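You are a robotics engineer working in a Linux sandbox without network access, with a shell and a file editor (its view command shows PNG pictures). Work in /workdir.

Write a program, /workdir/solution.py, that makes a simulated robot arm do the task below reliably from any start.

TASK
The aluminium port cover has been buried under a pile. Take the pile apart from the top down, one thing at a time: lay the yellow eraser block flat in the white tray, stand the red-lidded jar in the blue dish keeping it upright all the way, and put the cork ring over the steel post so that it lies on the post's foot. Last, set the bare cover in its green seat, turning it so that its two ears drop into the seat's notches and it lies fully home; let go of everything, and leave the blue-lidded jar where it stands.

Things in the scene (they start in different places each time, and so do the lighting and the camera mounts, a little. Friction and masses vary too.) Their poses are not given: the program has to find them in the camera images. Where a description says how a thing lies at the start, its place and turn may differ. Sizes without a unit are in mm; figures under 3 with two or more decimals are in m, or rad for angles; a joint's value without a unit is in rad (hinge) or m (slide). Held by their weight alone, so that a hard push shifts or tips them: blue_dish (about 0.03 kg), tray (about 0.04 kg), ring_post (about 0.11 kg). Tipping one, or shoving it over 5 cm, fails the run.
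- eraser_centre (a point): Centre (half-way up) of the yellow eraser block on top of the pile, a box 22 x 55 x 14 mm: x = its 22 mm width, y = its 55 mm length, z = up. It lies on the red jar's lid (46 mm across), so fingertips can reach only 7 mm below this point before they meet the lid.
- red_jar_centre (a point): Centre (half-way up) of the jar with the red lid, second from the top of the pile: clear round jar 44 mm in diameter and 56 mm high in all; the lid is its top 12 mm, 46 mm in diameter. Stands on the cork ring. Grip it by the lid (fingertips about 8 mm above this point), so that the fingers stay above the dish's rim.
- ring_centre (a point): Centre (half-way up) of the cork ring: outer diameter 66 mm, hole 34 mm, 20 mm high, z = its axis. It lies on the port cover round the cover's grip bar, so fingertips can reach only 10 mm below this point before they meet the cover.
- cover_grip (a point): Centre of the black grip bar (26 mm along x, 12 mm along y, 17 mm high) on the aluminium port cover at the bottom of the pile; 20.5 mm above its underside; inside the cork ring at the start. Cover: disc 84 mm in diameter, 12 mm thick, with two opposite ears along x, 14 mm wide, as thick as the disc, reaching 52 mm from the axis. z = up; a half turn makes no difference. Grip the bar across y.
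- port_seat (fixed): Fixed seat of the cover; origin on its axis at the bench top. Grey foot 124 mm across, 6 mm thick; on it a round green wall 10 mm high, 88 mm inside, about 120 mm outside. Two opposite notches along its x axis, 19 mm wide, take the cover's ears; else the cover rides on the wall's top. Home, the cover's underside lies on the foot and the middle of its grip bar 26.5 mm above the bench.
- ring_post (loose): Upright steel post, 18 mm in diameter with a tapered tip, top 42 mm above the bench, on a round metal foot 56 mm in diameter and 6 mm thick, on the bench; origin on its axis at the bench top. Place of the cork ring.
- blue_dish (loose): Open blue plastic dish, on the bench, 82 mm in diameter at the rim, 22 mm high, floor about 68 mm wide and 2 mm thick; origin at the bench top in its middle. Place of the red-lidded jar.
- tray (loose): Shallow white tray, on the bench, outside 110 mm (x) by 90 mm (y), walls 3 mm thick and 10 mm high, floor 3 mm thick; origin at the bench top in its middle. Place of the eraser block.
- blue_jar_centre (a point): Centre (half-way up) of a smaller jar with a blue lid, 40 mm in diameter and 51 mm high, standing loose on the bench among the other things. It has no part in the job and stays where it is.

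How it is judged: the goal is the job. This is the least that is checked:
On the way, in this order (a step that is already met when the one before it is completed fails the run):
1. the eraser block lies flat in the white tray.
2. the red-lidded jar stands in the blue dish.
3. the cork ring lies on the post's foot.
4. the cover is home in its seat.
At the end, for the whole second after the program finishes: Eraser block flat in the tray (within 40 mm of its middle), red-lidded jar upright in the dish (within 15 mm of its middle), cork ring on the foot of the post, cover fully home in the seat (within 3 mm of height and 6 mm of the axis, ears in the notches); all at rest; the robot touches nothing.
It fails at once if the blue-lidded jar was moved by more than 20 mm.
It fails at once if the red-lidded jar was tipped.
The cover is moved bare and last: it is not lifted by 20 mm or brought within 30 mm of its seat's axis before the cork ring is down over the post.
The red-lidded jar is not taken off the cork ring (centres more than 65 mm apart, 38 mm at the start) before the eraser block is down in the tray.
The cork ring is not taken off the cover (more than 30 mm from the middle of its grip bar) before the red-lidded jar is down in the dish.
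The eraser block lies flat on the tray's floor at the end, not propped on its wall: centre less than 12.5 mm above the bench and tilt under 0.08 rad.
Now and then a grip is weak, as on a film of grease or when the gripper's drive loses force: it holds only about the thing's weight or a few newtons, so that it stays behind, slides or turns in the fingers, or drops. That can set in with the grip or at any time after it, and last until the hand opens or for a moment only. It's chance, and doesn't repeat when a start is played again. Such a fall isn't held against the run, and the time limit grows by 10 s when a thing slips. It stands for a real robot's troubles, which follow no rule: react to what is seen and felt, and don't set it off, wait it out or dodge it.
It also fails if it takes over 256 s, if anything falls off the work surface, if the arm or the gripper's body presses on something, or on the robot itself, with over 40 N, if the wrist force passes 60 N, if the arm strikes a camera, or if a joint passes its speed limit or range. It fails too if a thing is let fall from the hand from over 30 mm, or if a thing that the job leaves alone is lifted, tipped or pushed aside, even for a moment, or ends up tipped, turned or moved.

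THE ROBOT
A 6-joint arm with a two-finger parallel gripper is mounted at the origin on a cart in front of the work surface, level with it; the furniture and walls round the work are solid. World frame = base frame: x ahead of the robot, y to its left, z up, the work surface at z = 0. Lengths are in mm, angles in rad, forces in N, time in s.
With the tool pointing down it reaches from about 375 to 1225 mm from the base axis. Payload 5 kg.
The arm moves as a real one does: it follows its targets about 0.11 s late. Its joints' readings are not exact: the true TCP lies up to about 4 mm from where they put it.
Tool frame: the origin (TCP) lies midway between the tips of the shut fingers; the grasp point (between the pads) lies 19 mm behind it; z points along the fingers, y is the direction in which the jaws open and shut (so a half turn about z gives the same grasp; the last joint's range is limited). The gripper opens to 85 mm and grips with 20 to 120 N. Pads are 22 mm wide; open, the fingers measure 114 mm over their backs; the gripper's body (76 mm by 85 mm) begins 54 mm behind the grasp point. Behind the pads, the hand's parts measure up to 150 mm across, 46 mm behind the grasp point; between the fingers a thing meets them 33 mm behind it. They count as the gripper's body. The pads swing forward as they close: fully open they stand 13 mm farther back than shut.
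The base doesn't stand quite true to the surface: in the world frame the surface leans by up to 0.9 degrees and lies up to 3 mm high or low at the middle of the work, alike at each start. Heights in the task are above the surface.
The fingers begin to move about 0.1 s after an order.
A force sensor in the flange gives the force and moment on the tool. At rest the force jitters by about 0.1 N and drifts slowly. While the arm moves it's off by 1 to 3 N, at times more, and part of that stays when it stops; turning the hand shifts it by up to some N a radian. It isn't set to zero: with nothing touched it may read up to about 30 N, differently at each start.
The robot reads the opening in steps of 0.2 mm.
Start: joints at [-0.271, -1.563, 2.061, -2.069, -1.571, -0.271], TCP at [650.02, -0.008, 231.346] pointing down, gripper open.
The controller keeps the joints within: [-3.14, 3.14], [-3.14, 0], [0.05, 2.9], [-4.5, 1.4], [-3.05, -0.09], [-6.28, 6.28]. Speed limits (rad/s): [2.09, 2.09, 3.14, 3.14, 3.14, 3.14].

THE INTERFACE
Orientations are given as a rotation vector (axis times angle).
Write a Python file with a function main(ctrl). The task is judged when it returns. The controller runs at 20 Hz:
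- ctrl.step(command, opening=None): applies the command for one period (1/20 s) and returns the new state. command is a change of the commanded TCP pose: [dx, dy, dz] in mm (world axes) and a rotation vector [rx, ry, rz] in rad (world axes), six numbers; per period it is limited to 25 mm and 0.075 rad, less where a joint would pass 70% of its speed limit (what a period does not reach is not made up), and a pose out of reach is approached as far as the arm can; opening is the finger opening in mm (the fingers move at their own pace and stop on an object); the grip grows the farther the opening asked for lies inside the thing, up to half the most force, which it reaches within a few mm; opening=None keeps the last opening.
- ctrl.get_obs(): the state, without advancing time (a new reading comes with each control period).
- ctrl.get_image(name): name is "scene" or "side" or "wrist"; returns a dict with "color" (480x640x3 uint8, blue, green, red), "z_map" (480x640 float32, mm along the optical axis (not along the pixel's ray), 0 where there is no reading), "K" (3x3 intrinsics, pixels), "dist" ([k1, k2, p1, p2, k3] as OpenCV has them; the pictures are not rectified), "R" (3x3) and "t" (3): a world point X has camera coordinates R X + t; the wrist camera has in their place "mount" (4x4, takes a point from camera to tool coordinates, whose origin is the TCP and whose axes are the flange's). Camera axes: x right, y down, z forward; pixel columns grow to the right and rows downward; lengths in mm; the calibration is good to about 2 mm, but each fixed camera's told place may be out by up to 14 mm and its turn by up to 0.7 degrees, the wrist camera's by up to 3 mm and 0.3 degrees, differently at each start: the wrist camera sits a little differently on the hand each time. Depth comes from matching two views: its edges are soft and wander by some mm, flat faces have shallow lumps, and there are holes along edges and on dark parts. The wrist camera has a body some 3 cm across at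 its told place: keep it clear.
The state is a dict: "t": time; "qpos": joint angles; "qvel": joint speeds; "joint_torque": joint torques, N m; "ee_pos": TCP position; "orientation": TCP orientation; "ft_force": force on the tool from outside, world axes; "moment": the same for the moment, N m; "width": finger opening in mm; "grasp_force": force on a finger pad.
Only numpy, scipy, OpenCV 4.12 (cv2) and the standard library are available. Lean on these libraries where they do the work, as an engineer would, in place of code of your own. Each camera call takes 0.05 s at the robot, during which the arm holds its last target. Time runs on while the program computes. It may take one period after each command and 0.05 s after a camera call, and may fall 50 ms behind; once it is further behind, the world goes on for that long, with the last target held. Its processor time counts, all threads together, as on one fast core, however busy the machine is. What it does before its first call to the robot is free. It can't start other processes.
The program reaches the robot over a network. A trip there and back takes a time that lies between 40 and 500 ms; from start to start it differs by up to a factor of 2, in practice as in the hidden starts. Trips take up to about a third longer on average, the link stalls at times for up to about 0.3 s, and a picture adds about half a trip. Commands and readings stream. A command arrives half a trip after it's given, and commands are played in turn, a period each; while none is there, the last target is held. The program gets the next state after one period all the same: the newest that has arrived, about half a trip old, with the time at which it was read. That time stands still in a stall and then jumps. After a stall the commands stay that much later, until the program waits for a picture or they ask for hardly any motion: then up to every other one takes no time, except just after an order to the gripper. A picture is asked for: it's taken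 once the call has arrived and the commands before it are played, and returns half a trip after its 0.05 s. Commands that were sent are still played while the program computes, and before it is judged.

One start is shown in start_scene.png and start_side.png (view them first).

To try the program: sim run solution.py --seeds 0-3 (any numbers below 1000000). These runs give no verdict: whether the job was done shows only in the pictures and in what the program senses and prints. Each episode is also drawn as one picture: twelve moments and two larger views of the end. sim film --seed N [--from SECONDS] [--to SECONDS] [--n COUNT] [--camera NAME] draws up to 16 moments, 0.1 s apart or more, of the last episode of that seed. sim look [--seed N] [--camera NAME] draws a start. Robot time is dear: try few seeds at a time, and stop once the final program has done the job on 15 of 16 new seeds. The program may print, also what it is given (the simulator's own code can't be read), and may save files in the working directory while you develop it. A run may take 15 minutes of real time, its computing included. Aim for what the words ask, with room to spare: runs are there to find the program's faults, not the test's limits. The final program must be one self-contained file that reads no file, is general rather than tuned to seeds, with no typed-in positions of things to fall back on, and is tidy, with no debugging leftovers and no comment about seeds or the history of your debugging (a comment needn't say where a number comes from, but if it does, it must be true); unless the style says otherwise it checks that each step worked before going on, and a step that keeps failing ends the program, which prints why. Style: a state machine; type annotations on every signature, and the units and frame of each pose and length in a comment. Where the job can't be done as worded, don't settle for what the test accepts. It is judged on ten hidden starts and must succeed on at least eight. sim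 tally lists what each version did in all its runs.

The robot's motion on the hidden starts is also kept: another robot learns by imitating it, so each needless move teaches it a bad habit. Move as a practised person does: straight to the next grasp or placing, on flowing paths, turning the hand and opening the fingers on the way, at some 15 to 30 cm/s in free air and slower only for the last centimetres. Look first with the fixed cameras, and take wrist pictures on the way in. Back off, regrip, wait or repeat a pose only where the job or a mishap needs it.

View /workdir/start_scene.png

View /workdir/start_side.png

```bash
cd /workdir; ls -la; sim --help; sim run --help; sim look --help; sim film --help; nproc; python3 -V; python3 -c "import scipy, numpy, cv2; print(scipy.__version__, numpy.__version__)"
```

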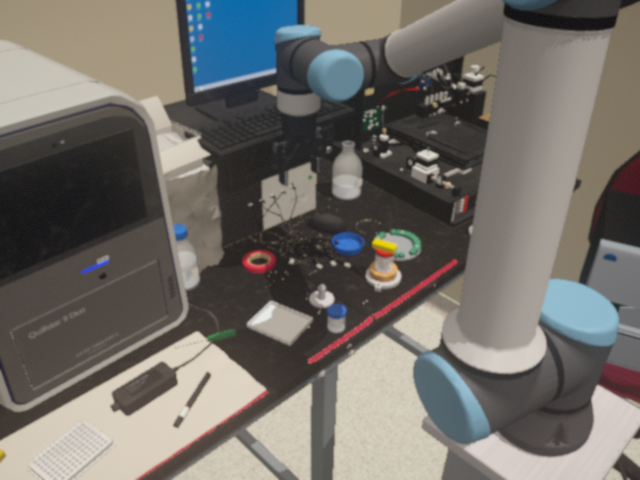

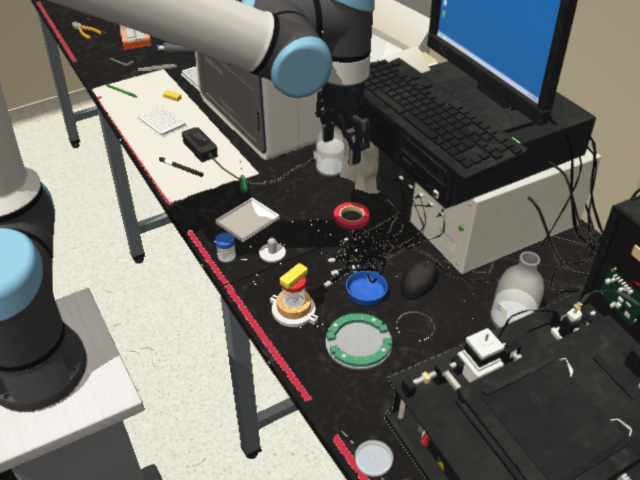

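```text
total 844
drwxr-xr-x  3 agent agent   4096 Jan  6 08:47 .
drwxr-xr-x 23 root  root    4096 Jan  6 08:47 ..
drwxr-xr-x  2 agent agent   4096 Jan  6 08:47 pics
-rw-r--r--  1 agent agent 406930 Jan  1  1970 start_scene.png
-rw-r--r--  1 agent agent 439076 Jan  1  1970 start_side.png
usage: sim [-h] {run,look,film,tally} ...

positional arguments:
  {run,look,film,tally}

options:
  -h, --help            show this help message and exit
usage: sim run [-h] [--seeds SEEDS] [--film] program

positional arguments:
  program

options:
  -h, --help     show this help message and exit
  --seeds SEEDS
  --film
usage: sim look [-h] [--seed SEED] [--camera CAMERA]

options:
  -h, --help       show this help message and exit
  --seed SEED
  --camera CAMERA
usage: sim film [-h] [--seed SEED] [--from START] [--to STOP] [--n N]
                [--camera CAMERA]

options:
  -h, --help       show this help message and exit
  --seed SEED
  --from START
  --to STOP
  --n N
  --camera CAMERA
4
Python 3.13.15
1.16.1 2.3.5
```

```bash
cd /workdir; mkdir -p d; cat > grab.py <<'E'
import numpy as np, pickle, time, os
def main(ctrl):
    o=ctrl.get_obs(); print(o)
    out={'obs':o}
    for n in ['scene','side','wrist']:
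        out[n]=ctrl.get_image(n); print(n, ctrl.get_obs()['t'])
    k=len(os.listdir('d'))
    pickle.dump(out,open(f'd/s_{os.getpid()}_{int(time.time()*1000)}.pkl','wb'))
    for n in ['scene','side','wrist']:
        print({k:v for k,v in out[n].items() if k not in('color','z_map')})
E
sim run grab.py --seeds 0-0; ls d pics
```

```text
seed 0: ran (3.03 s)
  peaks (forces smoothed over 0.04 s; joint_speed as a share of its limit): {'wrist_N': 0.03, 'joint_speed': 0.0}
  printed:
    {'t': 0.0, 'qpos': array([-0.271002  , -1.56330092,  2.06120355, -2.06879918, -1.57079941,
           -0.27100517]), 'qvel': array([ 1.93673897e-03, -1.04264522e-03, -3.45713081e-03, -1.77890327e-03,
           -2.90102080e-03,  8.66334627e-06]), 'joint_torque': array([-2.76207181e-01, -4.10264604e+01, -4.17010662e+01, -4.16174775e+00,
            1.00056304e-02,  9.04389629e-03]), 'ee_pos': array([ 6.50017593e+02, -8.98257232e-03,  2.31344421e+02]), 'orientation': array([3.14156285e+00, 4.97438260e-06, 1.50389845e-04]), 'ft_force': array([  6.55478923,  12.33183172, -20.63881891]), 'moment': array([ 0.22671529, -0.17126432, -0.02972119]), 'grasp_force': 0.0, 'width': 85.47}
    scene 0.3917
    side 0.9833
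    wrist 1.575
    {'K': array([[590.21310609,   0.        , 326.81392904],
           [  0.        , 590.21310609, 243.09826816],
           [  0.        ,   0.        ,   1.        ]]), 'dist': array([-0.0916964,  0.       ,  0.       ,  0.       ,  0.       ]), 'R': array([[-0.75453312, -0.65616936, -0.01102509],
           [-0.37285699,  0.44245448, -0.81560511],
           [ 0.54005318, -0.61129028, -0.57850389]]), 't': array([ 386.56247176,  278.18666874, 1085.16196125])}
    {'K': array([[669.4794114 ,   0.        , 316.56929785],
           [  0.        , 669.4794114 , 233.6320039 ],
           [  0.        ,   0.        ,   1.        ]]), 'dist': array([-0.16763833,  0.        ,  0.        ,  0.        ,  0.        ]), 'R': array([[ 0.84693795, -0.53036273, -0.0375697 ],
           [-0.37831083, -0.5514588 , -0.7434878 ],
           [ 0.37360008,  0.64390106, -0.66769335]]), 't': array([-483.63525273,  254.89217616, 1169.78647859])}
    {'K': array([[457.69994008,   0.        , 311.77894835],
           [  0.        , 457.69994008, 242.46250383],
           [  0.        ,   0.        ,   1.        ]]), 'dist': array([-0.12040686,  0.        ,  0.        ,  0.        ,  0.        ]), 'mount': array([[ 5.26339042e-04, -9.53425486e-01, -3.01628191e-01,
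             7.55379885e+01],
           [ 9.99999785e-01,  3.83598756e-04,  5.32463818e-04,
             3.19286572e+00],
           [-3.91960375e-04, -3.01628406e-01,  9.53425483e-01,
            -1.42108831e+02],
           [ 0.00000000e+00,  0.00000000e+00,  0.00000000e+00,
             1.00000000e+00]])}
1 run
d:
s_866_1799225311076.pkl

pics:
```

```bash
cd /workdir; rm d/*; sim run grab.py --seeds 0-11 | grep -E "^seed|wrist [0-9]"; ls d pics; cat > v.py <<'E'
import pickle,glob,cv2,numpy as np
fs=sorted(glob.glob('d/s_*'),key=lambda f:int(f.split('_')[-1][:-4]))
D=[pickle.load(open(f,'rb')) for f in fs]
for n in ['scene','side','wrist']:
    ims=[d[n]['color'] for d in D]
    cv2.imwrite(f'all_{n}.png',np.vstack([np.hstack(ims[i:i+3]) for i in range(0,12,3)]))
E
python3 v.py
```

```text
seed 0: ran (3.03 s)
    wrist 1.575
seed 1: ran (2.78 s)
    wrist 1.3417
seed 2: ran (2.83 s)
    wrist 1.375
seed 3: ran (2.64 s)
    wrist 1.1667
seed 4: ran (2.68 s)
    wrist 1.2667
seed 5: ran (2.87 s)
    wrist 1.4083
seed 6: ran (3.03 s)
    wrist 1.5667
seed 7: ran (3.42 s)
    wrist 1.9
seed 8: ran (3.19 s)
    wrist 1.7083
seed 9: ran (2.61 s)
    wrist 1.2
seed 10: ran (3.21 s)
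    wrist 1.7167
seed 11: ran (2.59 s)
    wrist 1.15
d:
s_897_1799225325262.pkl
s_899_1799225327369.pkl
s_900_1799225327657.pkl
s_902_1799225328021.pkl
s_925_1799225332548.pkl
s_933_1799225334757.pkl
s_936_1799225335182.pkl
s_939_1799225336347.pkl
s_957_1799225339989.pkl
s_965_1799225341682.pkl
s_968_1799225342432.pkl
s_971_1799225342627.pkl

pics:
```

View /workdir/all_side.png

View /workdir/all_scene.png

View /workdir/all_wrist.png

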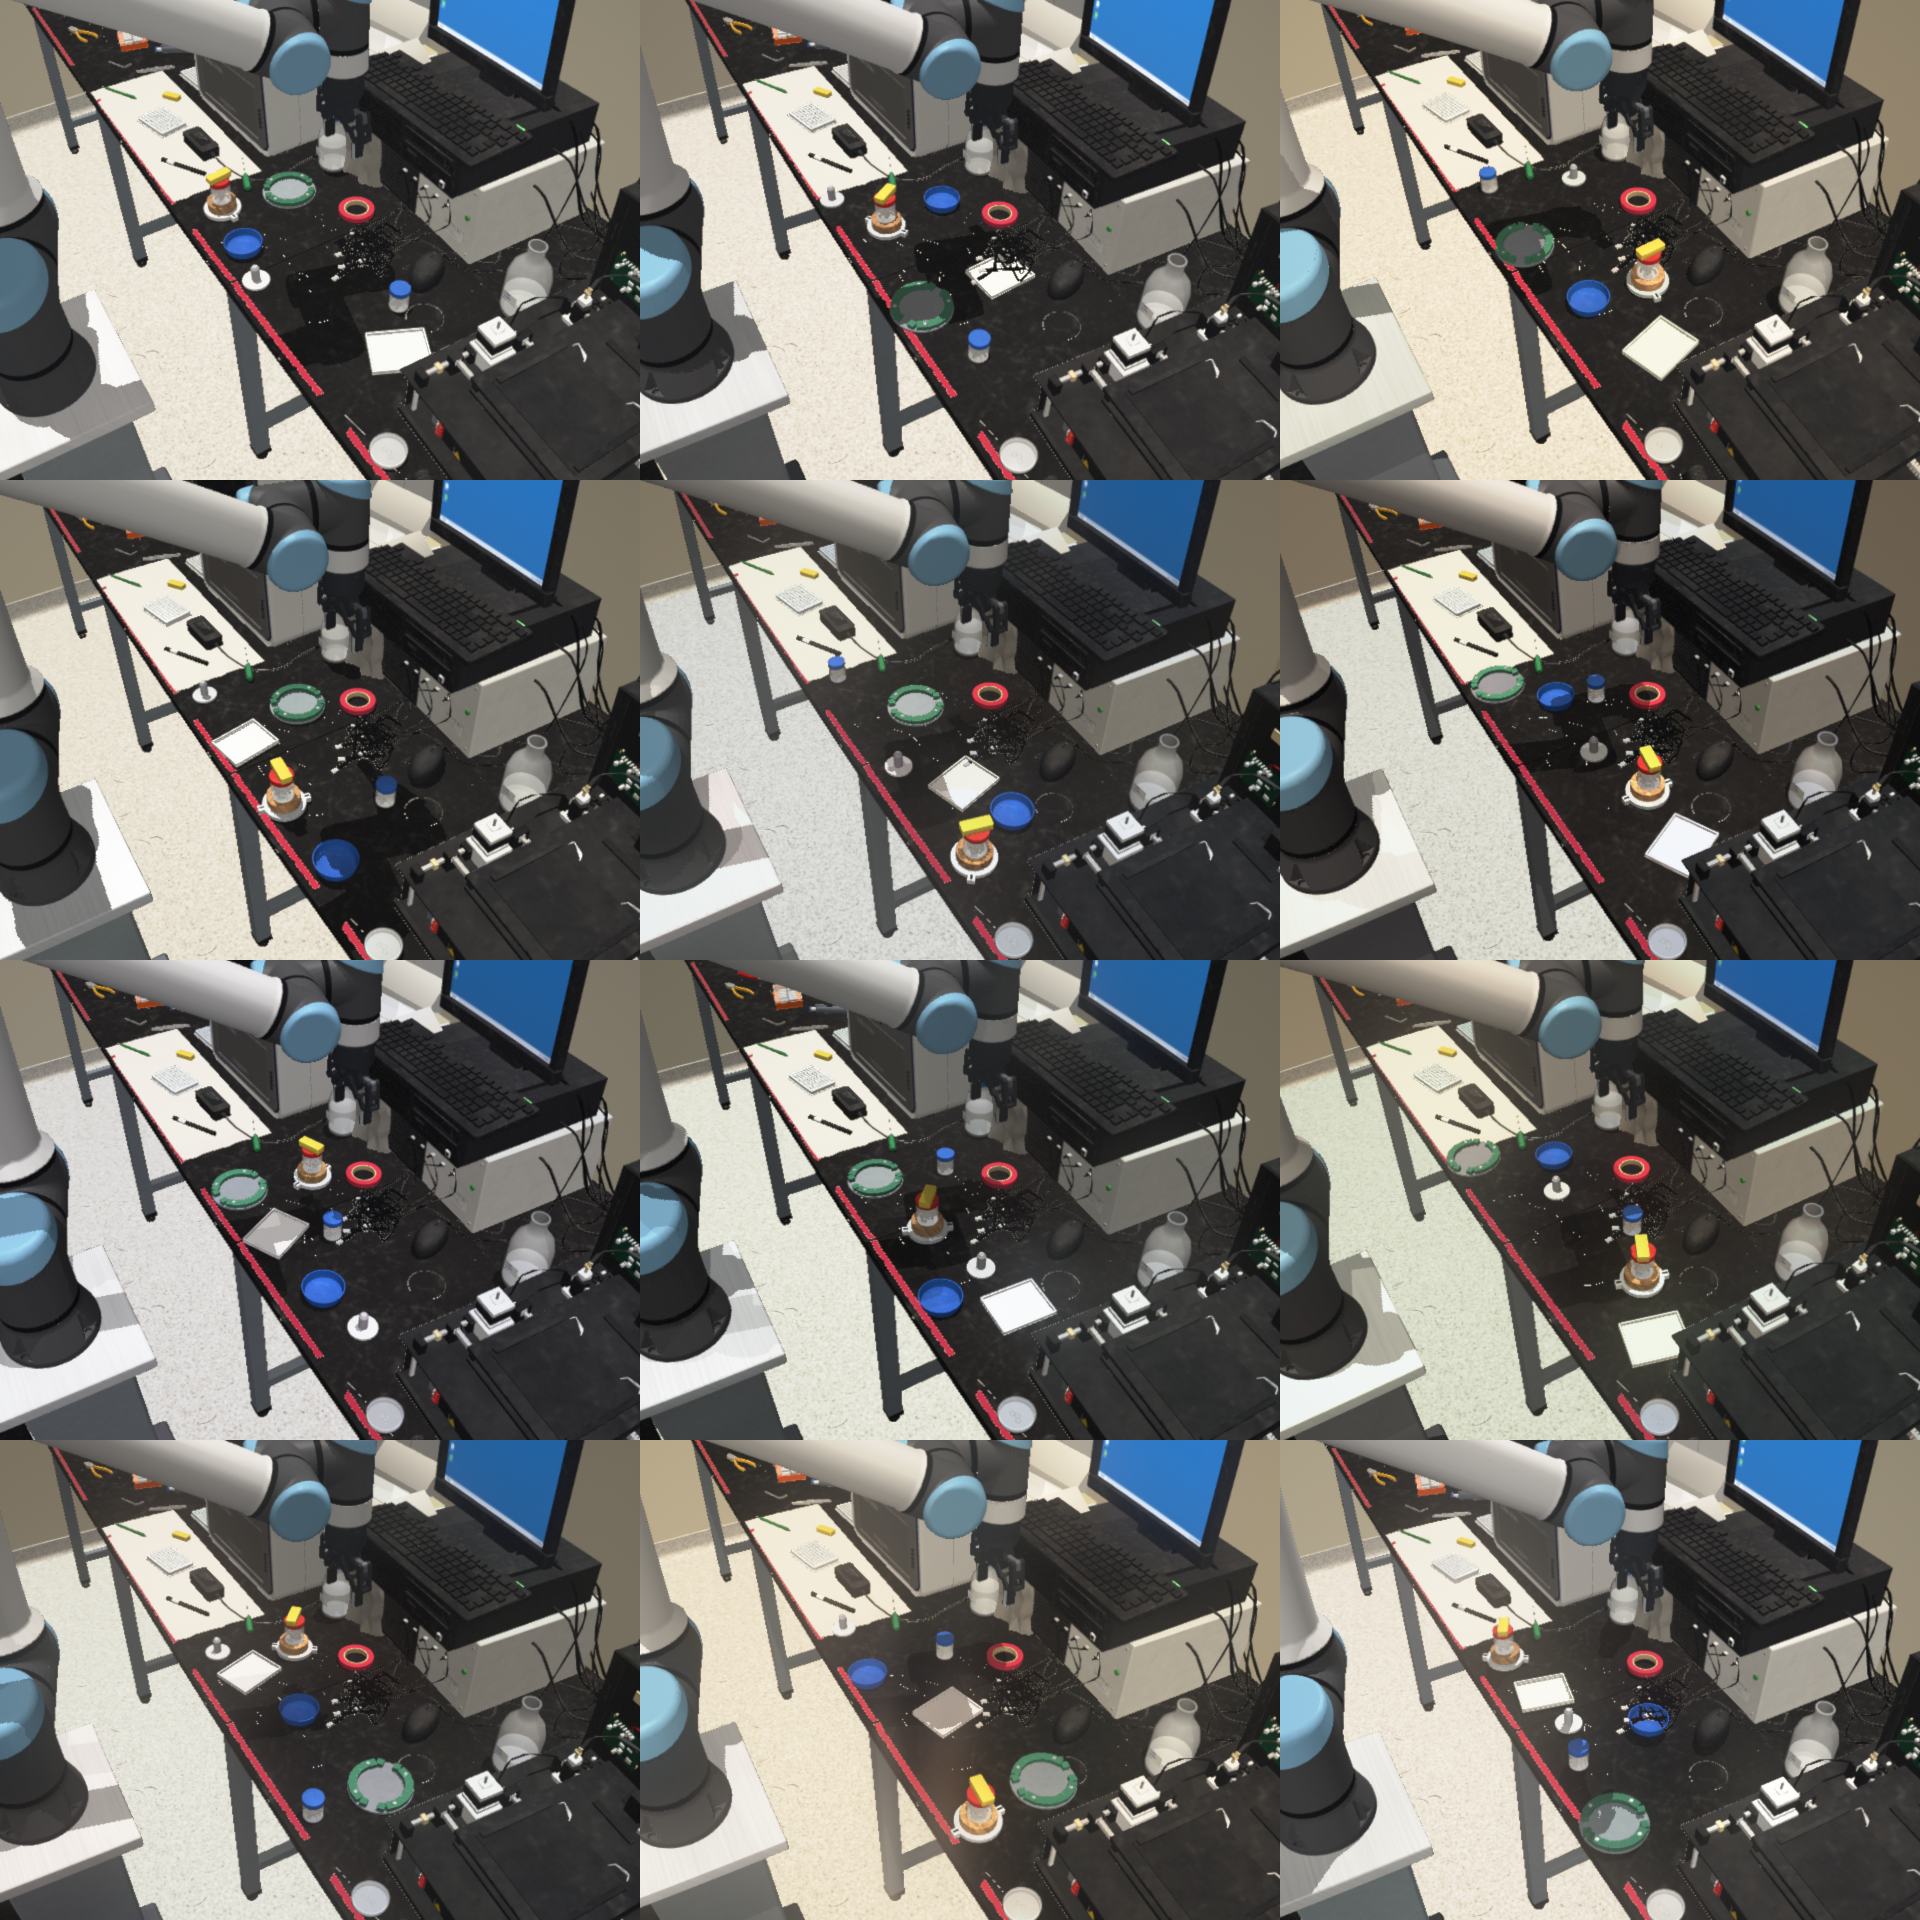

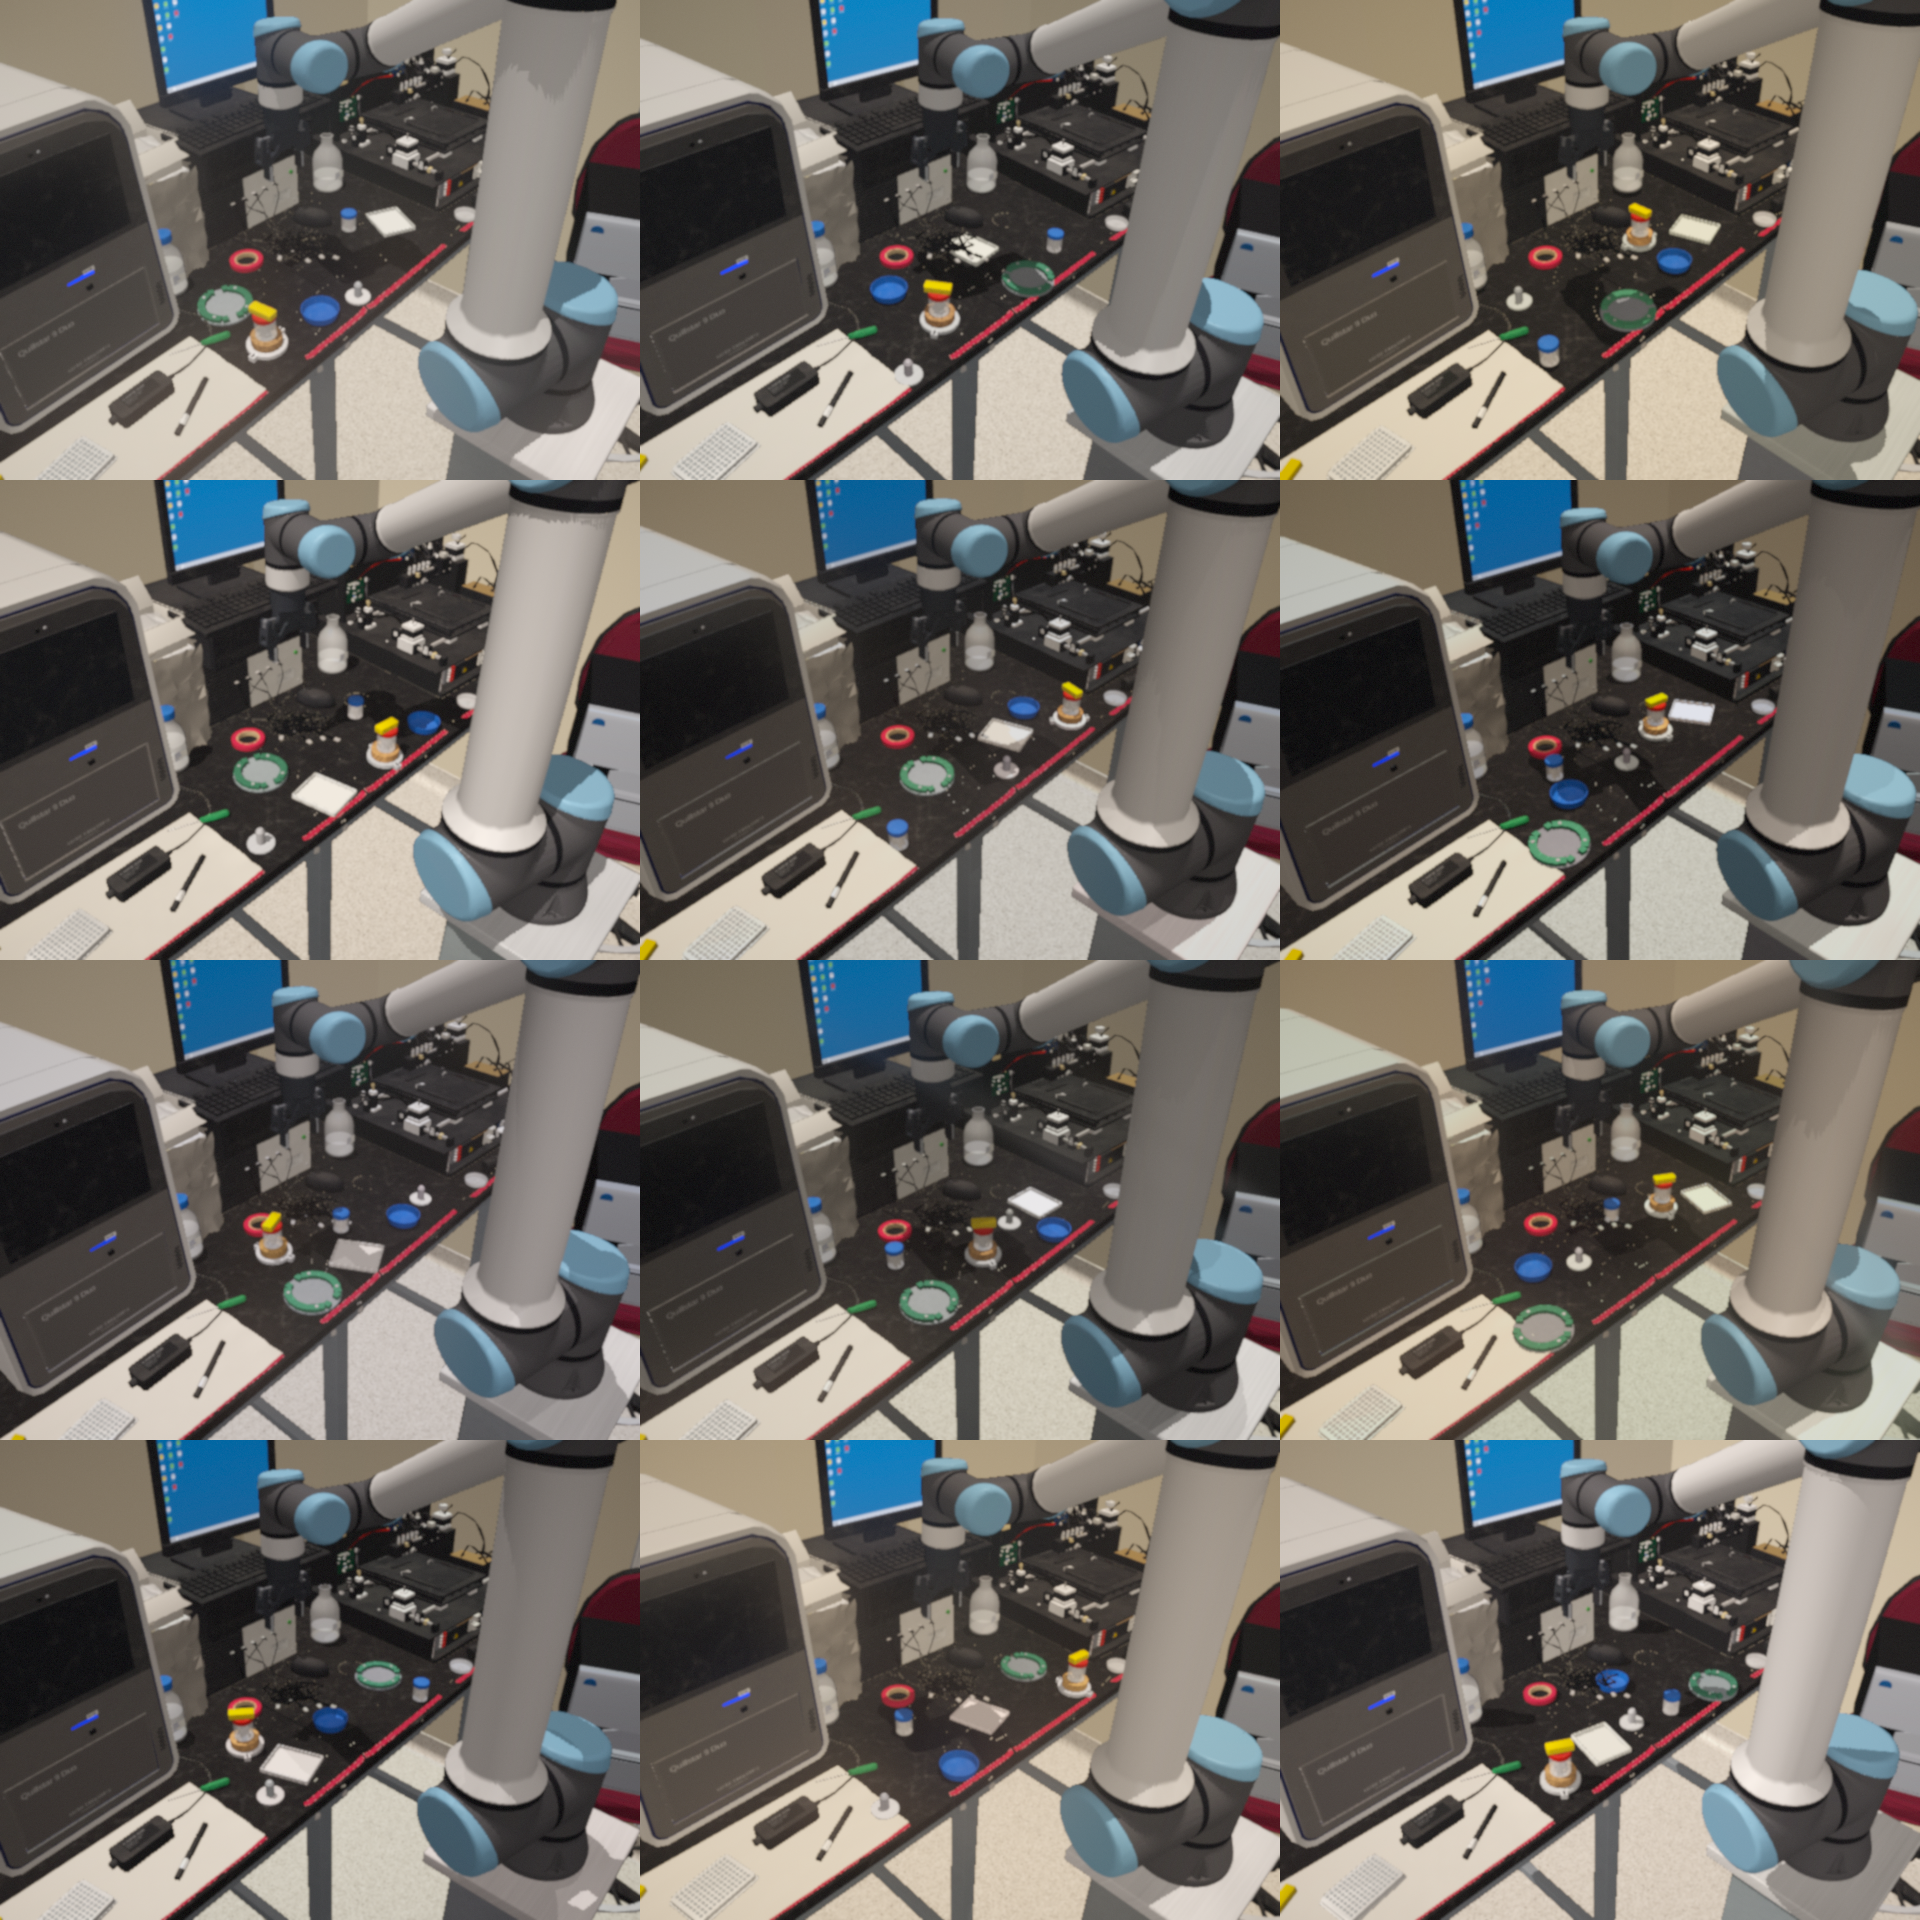

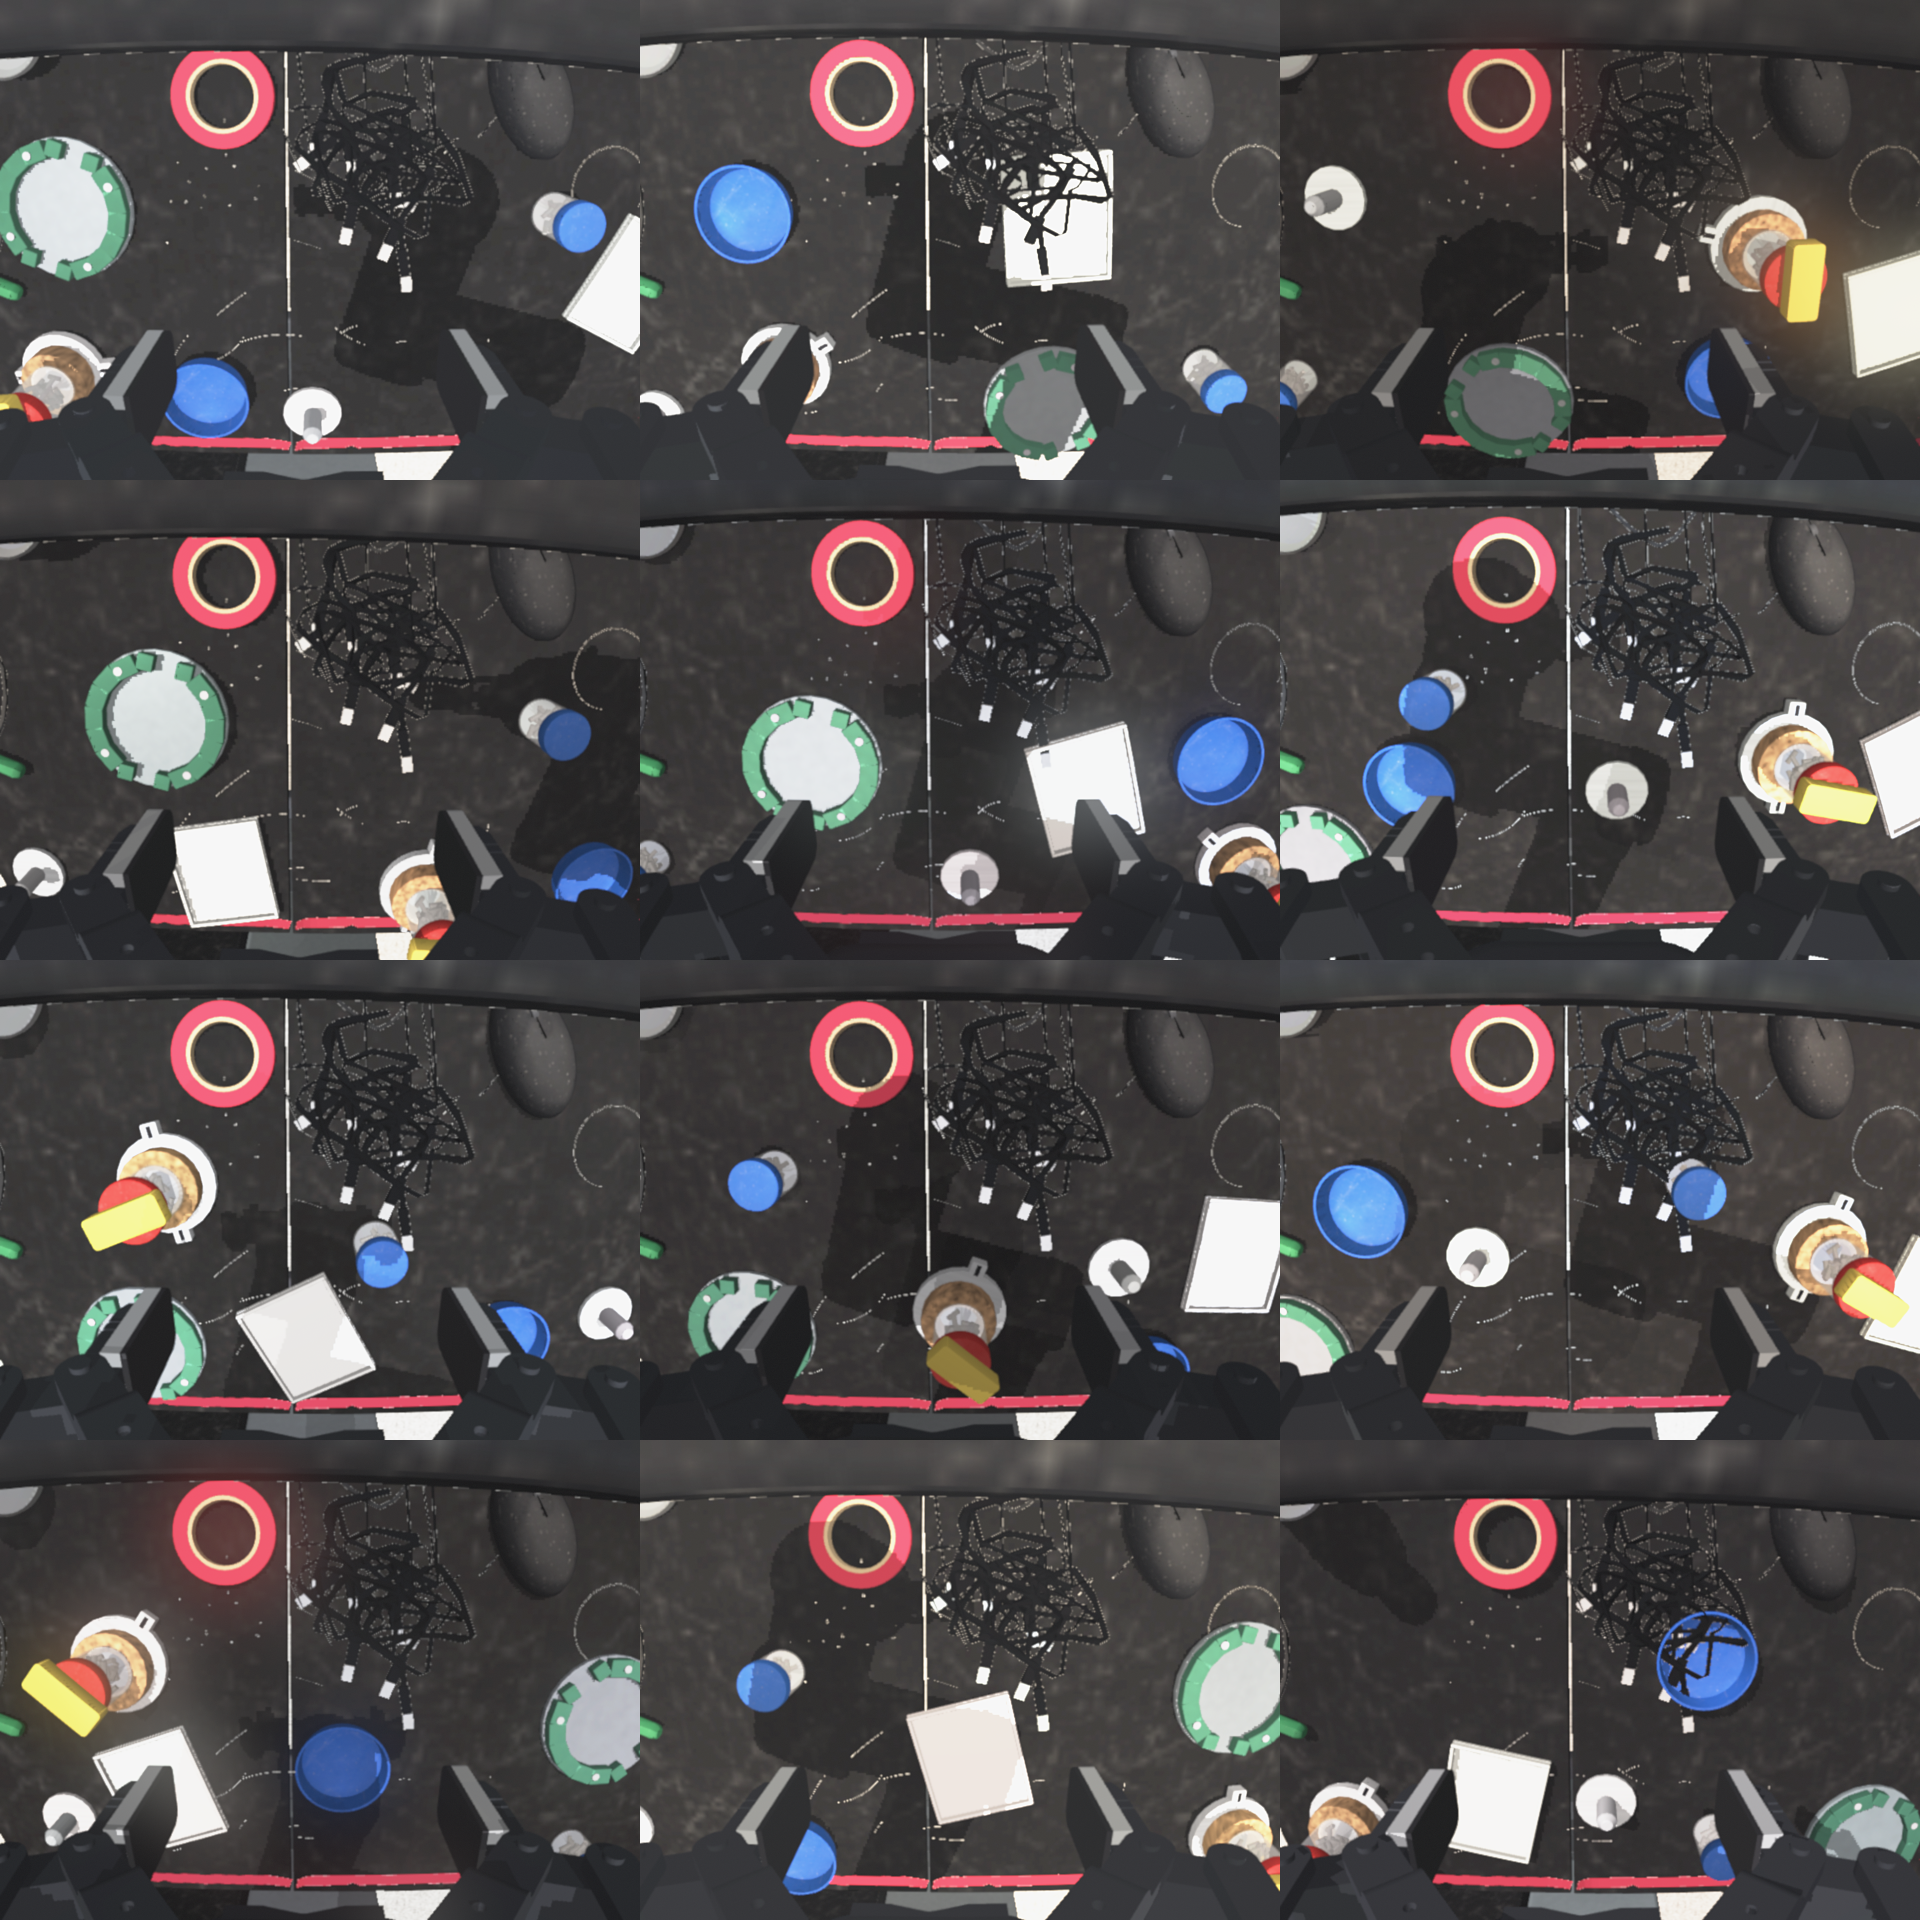

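```bash
cd /workdir; cat > u.py <<'E'
import pickle,glob,cv2,numpy as np
from scipy.spatial.transform import Rotation as Rot
def load():
    fs=sorted(glob.glob('d/s_*'),key=lambda f:int(f.split('_')[-1][:-4]))
    return [pickle.load(open(f,'rb')) for f in fs]
def cloud(im,obs=None):
    u,v=np.meshgrid(np.arange(640.),np.arange(480.))
    r=cv2.undistortPoints(np.stack([u,v],-1).reshape(-1,1,2),im['K'],im['dist']).reshape(480,640,2)
    P=np.dstack([r,np.ones((480,640))])*im['z_map'][...,None]
    if 'mount' in im:
        R=Rot.from_rotvec(obs['orientation']).as_matrix(); M=im['mount']
        W=(P@M[:3,:3].T+M[:3,3])@R.T+obs['ee_pos']
    else: W=(P-im['t'])@im['R']
    W[im['z_map']<=0]=np.nan
    return W
def top(W,col,s=1.,x0=350,x1=950,y0=-450,y1=450,zmax=400):
    ok=np.isfinite(W[...,0])&(W[...,2]<zmax)&(W[...,2]>-30)
    p=W[ok];c=col[ok];o=np.argsort(p[:,2]);p=p[o];c=c[o]
    i=((x1-p[:,0])/s).astype(int);j=((y1-p[:,1])/s).astype(int)
    H,Wd=int((x1-x0)/s),int((y1-y0)/s)
    k=(i>=0)&(i<H)&(j>=0)&(j<Wd)
    C=np.zeros((H,Wd,3),np.uint8);Z=np.full((H,Wd),np.nan)
    C[i[k],j[k]]=c[k];Z[i[k],j[k]]=p[k,2]
    return C,Z
def zc(Z,a,b):
    o=cv2.applyColorMap(np.clip(np.nan_to_num((Z-a)/(b-a))*255,0,255).astype(np.uint8),cv2.COLORMAP_TURBO);o[np.isnan(Z)]=0;return o
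E
cat > v2.py <<'E'
from u import *
D=load()
d=D[1]
rows=[]
for n in ['scene','side','wrist']:
    W=cloud(d[n],d['obs'])
    C,Z=top(W,d[n]['color'],s=2.5)
    r=lambda a:cv2.resize(a,(720,480),interpolation=0)
    rows.append(np.hstack([zc(W[...,2],-15,60),r(C),r(zc(Z,-20,300))]))
cv2.imwrite('o.png',np.vstack(rows))
E
python3 v2.py
```

View /workdir/o.png

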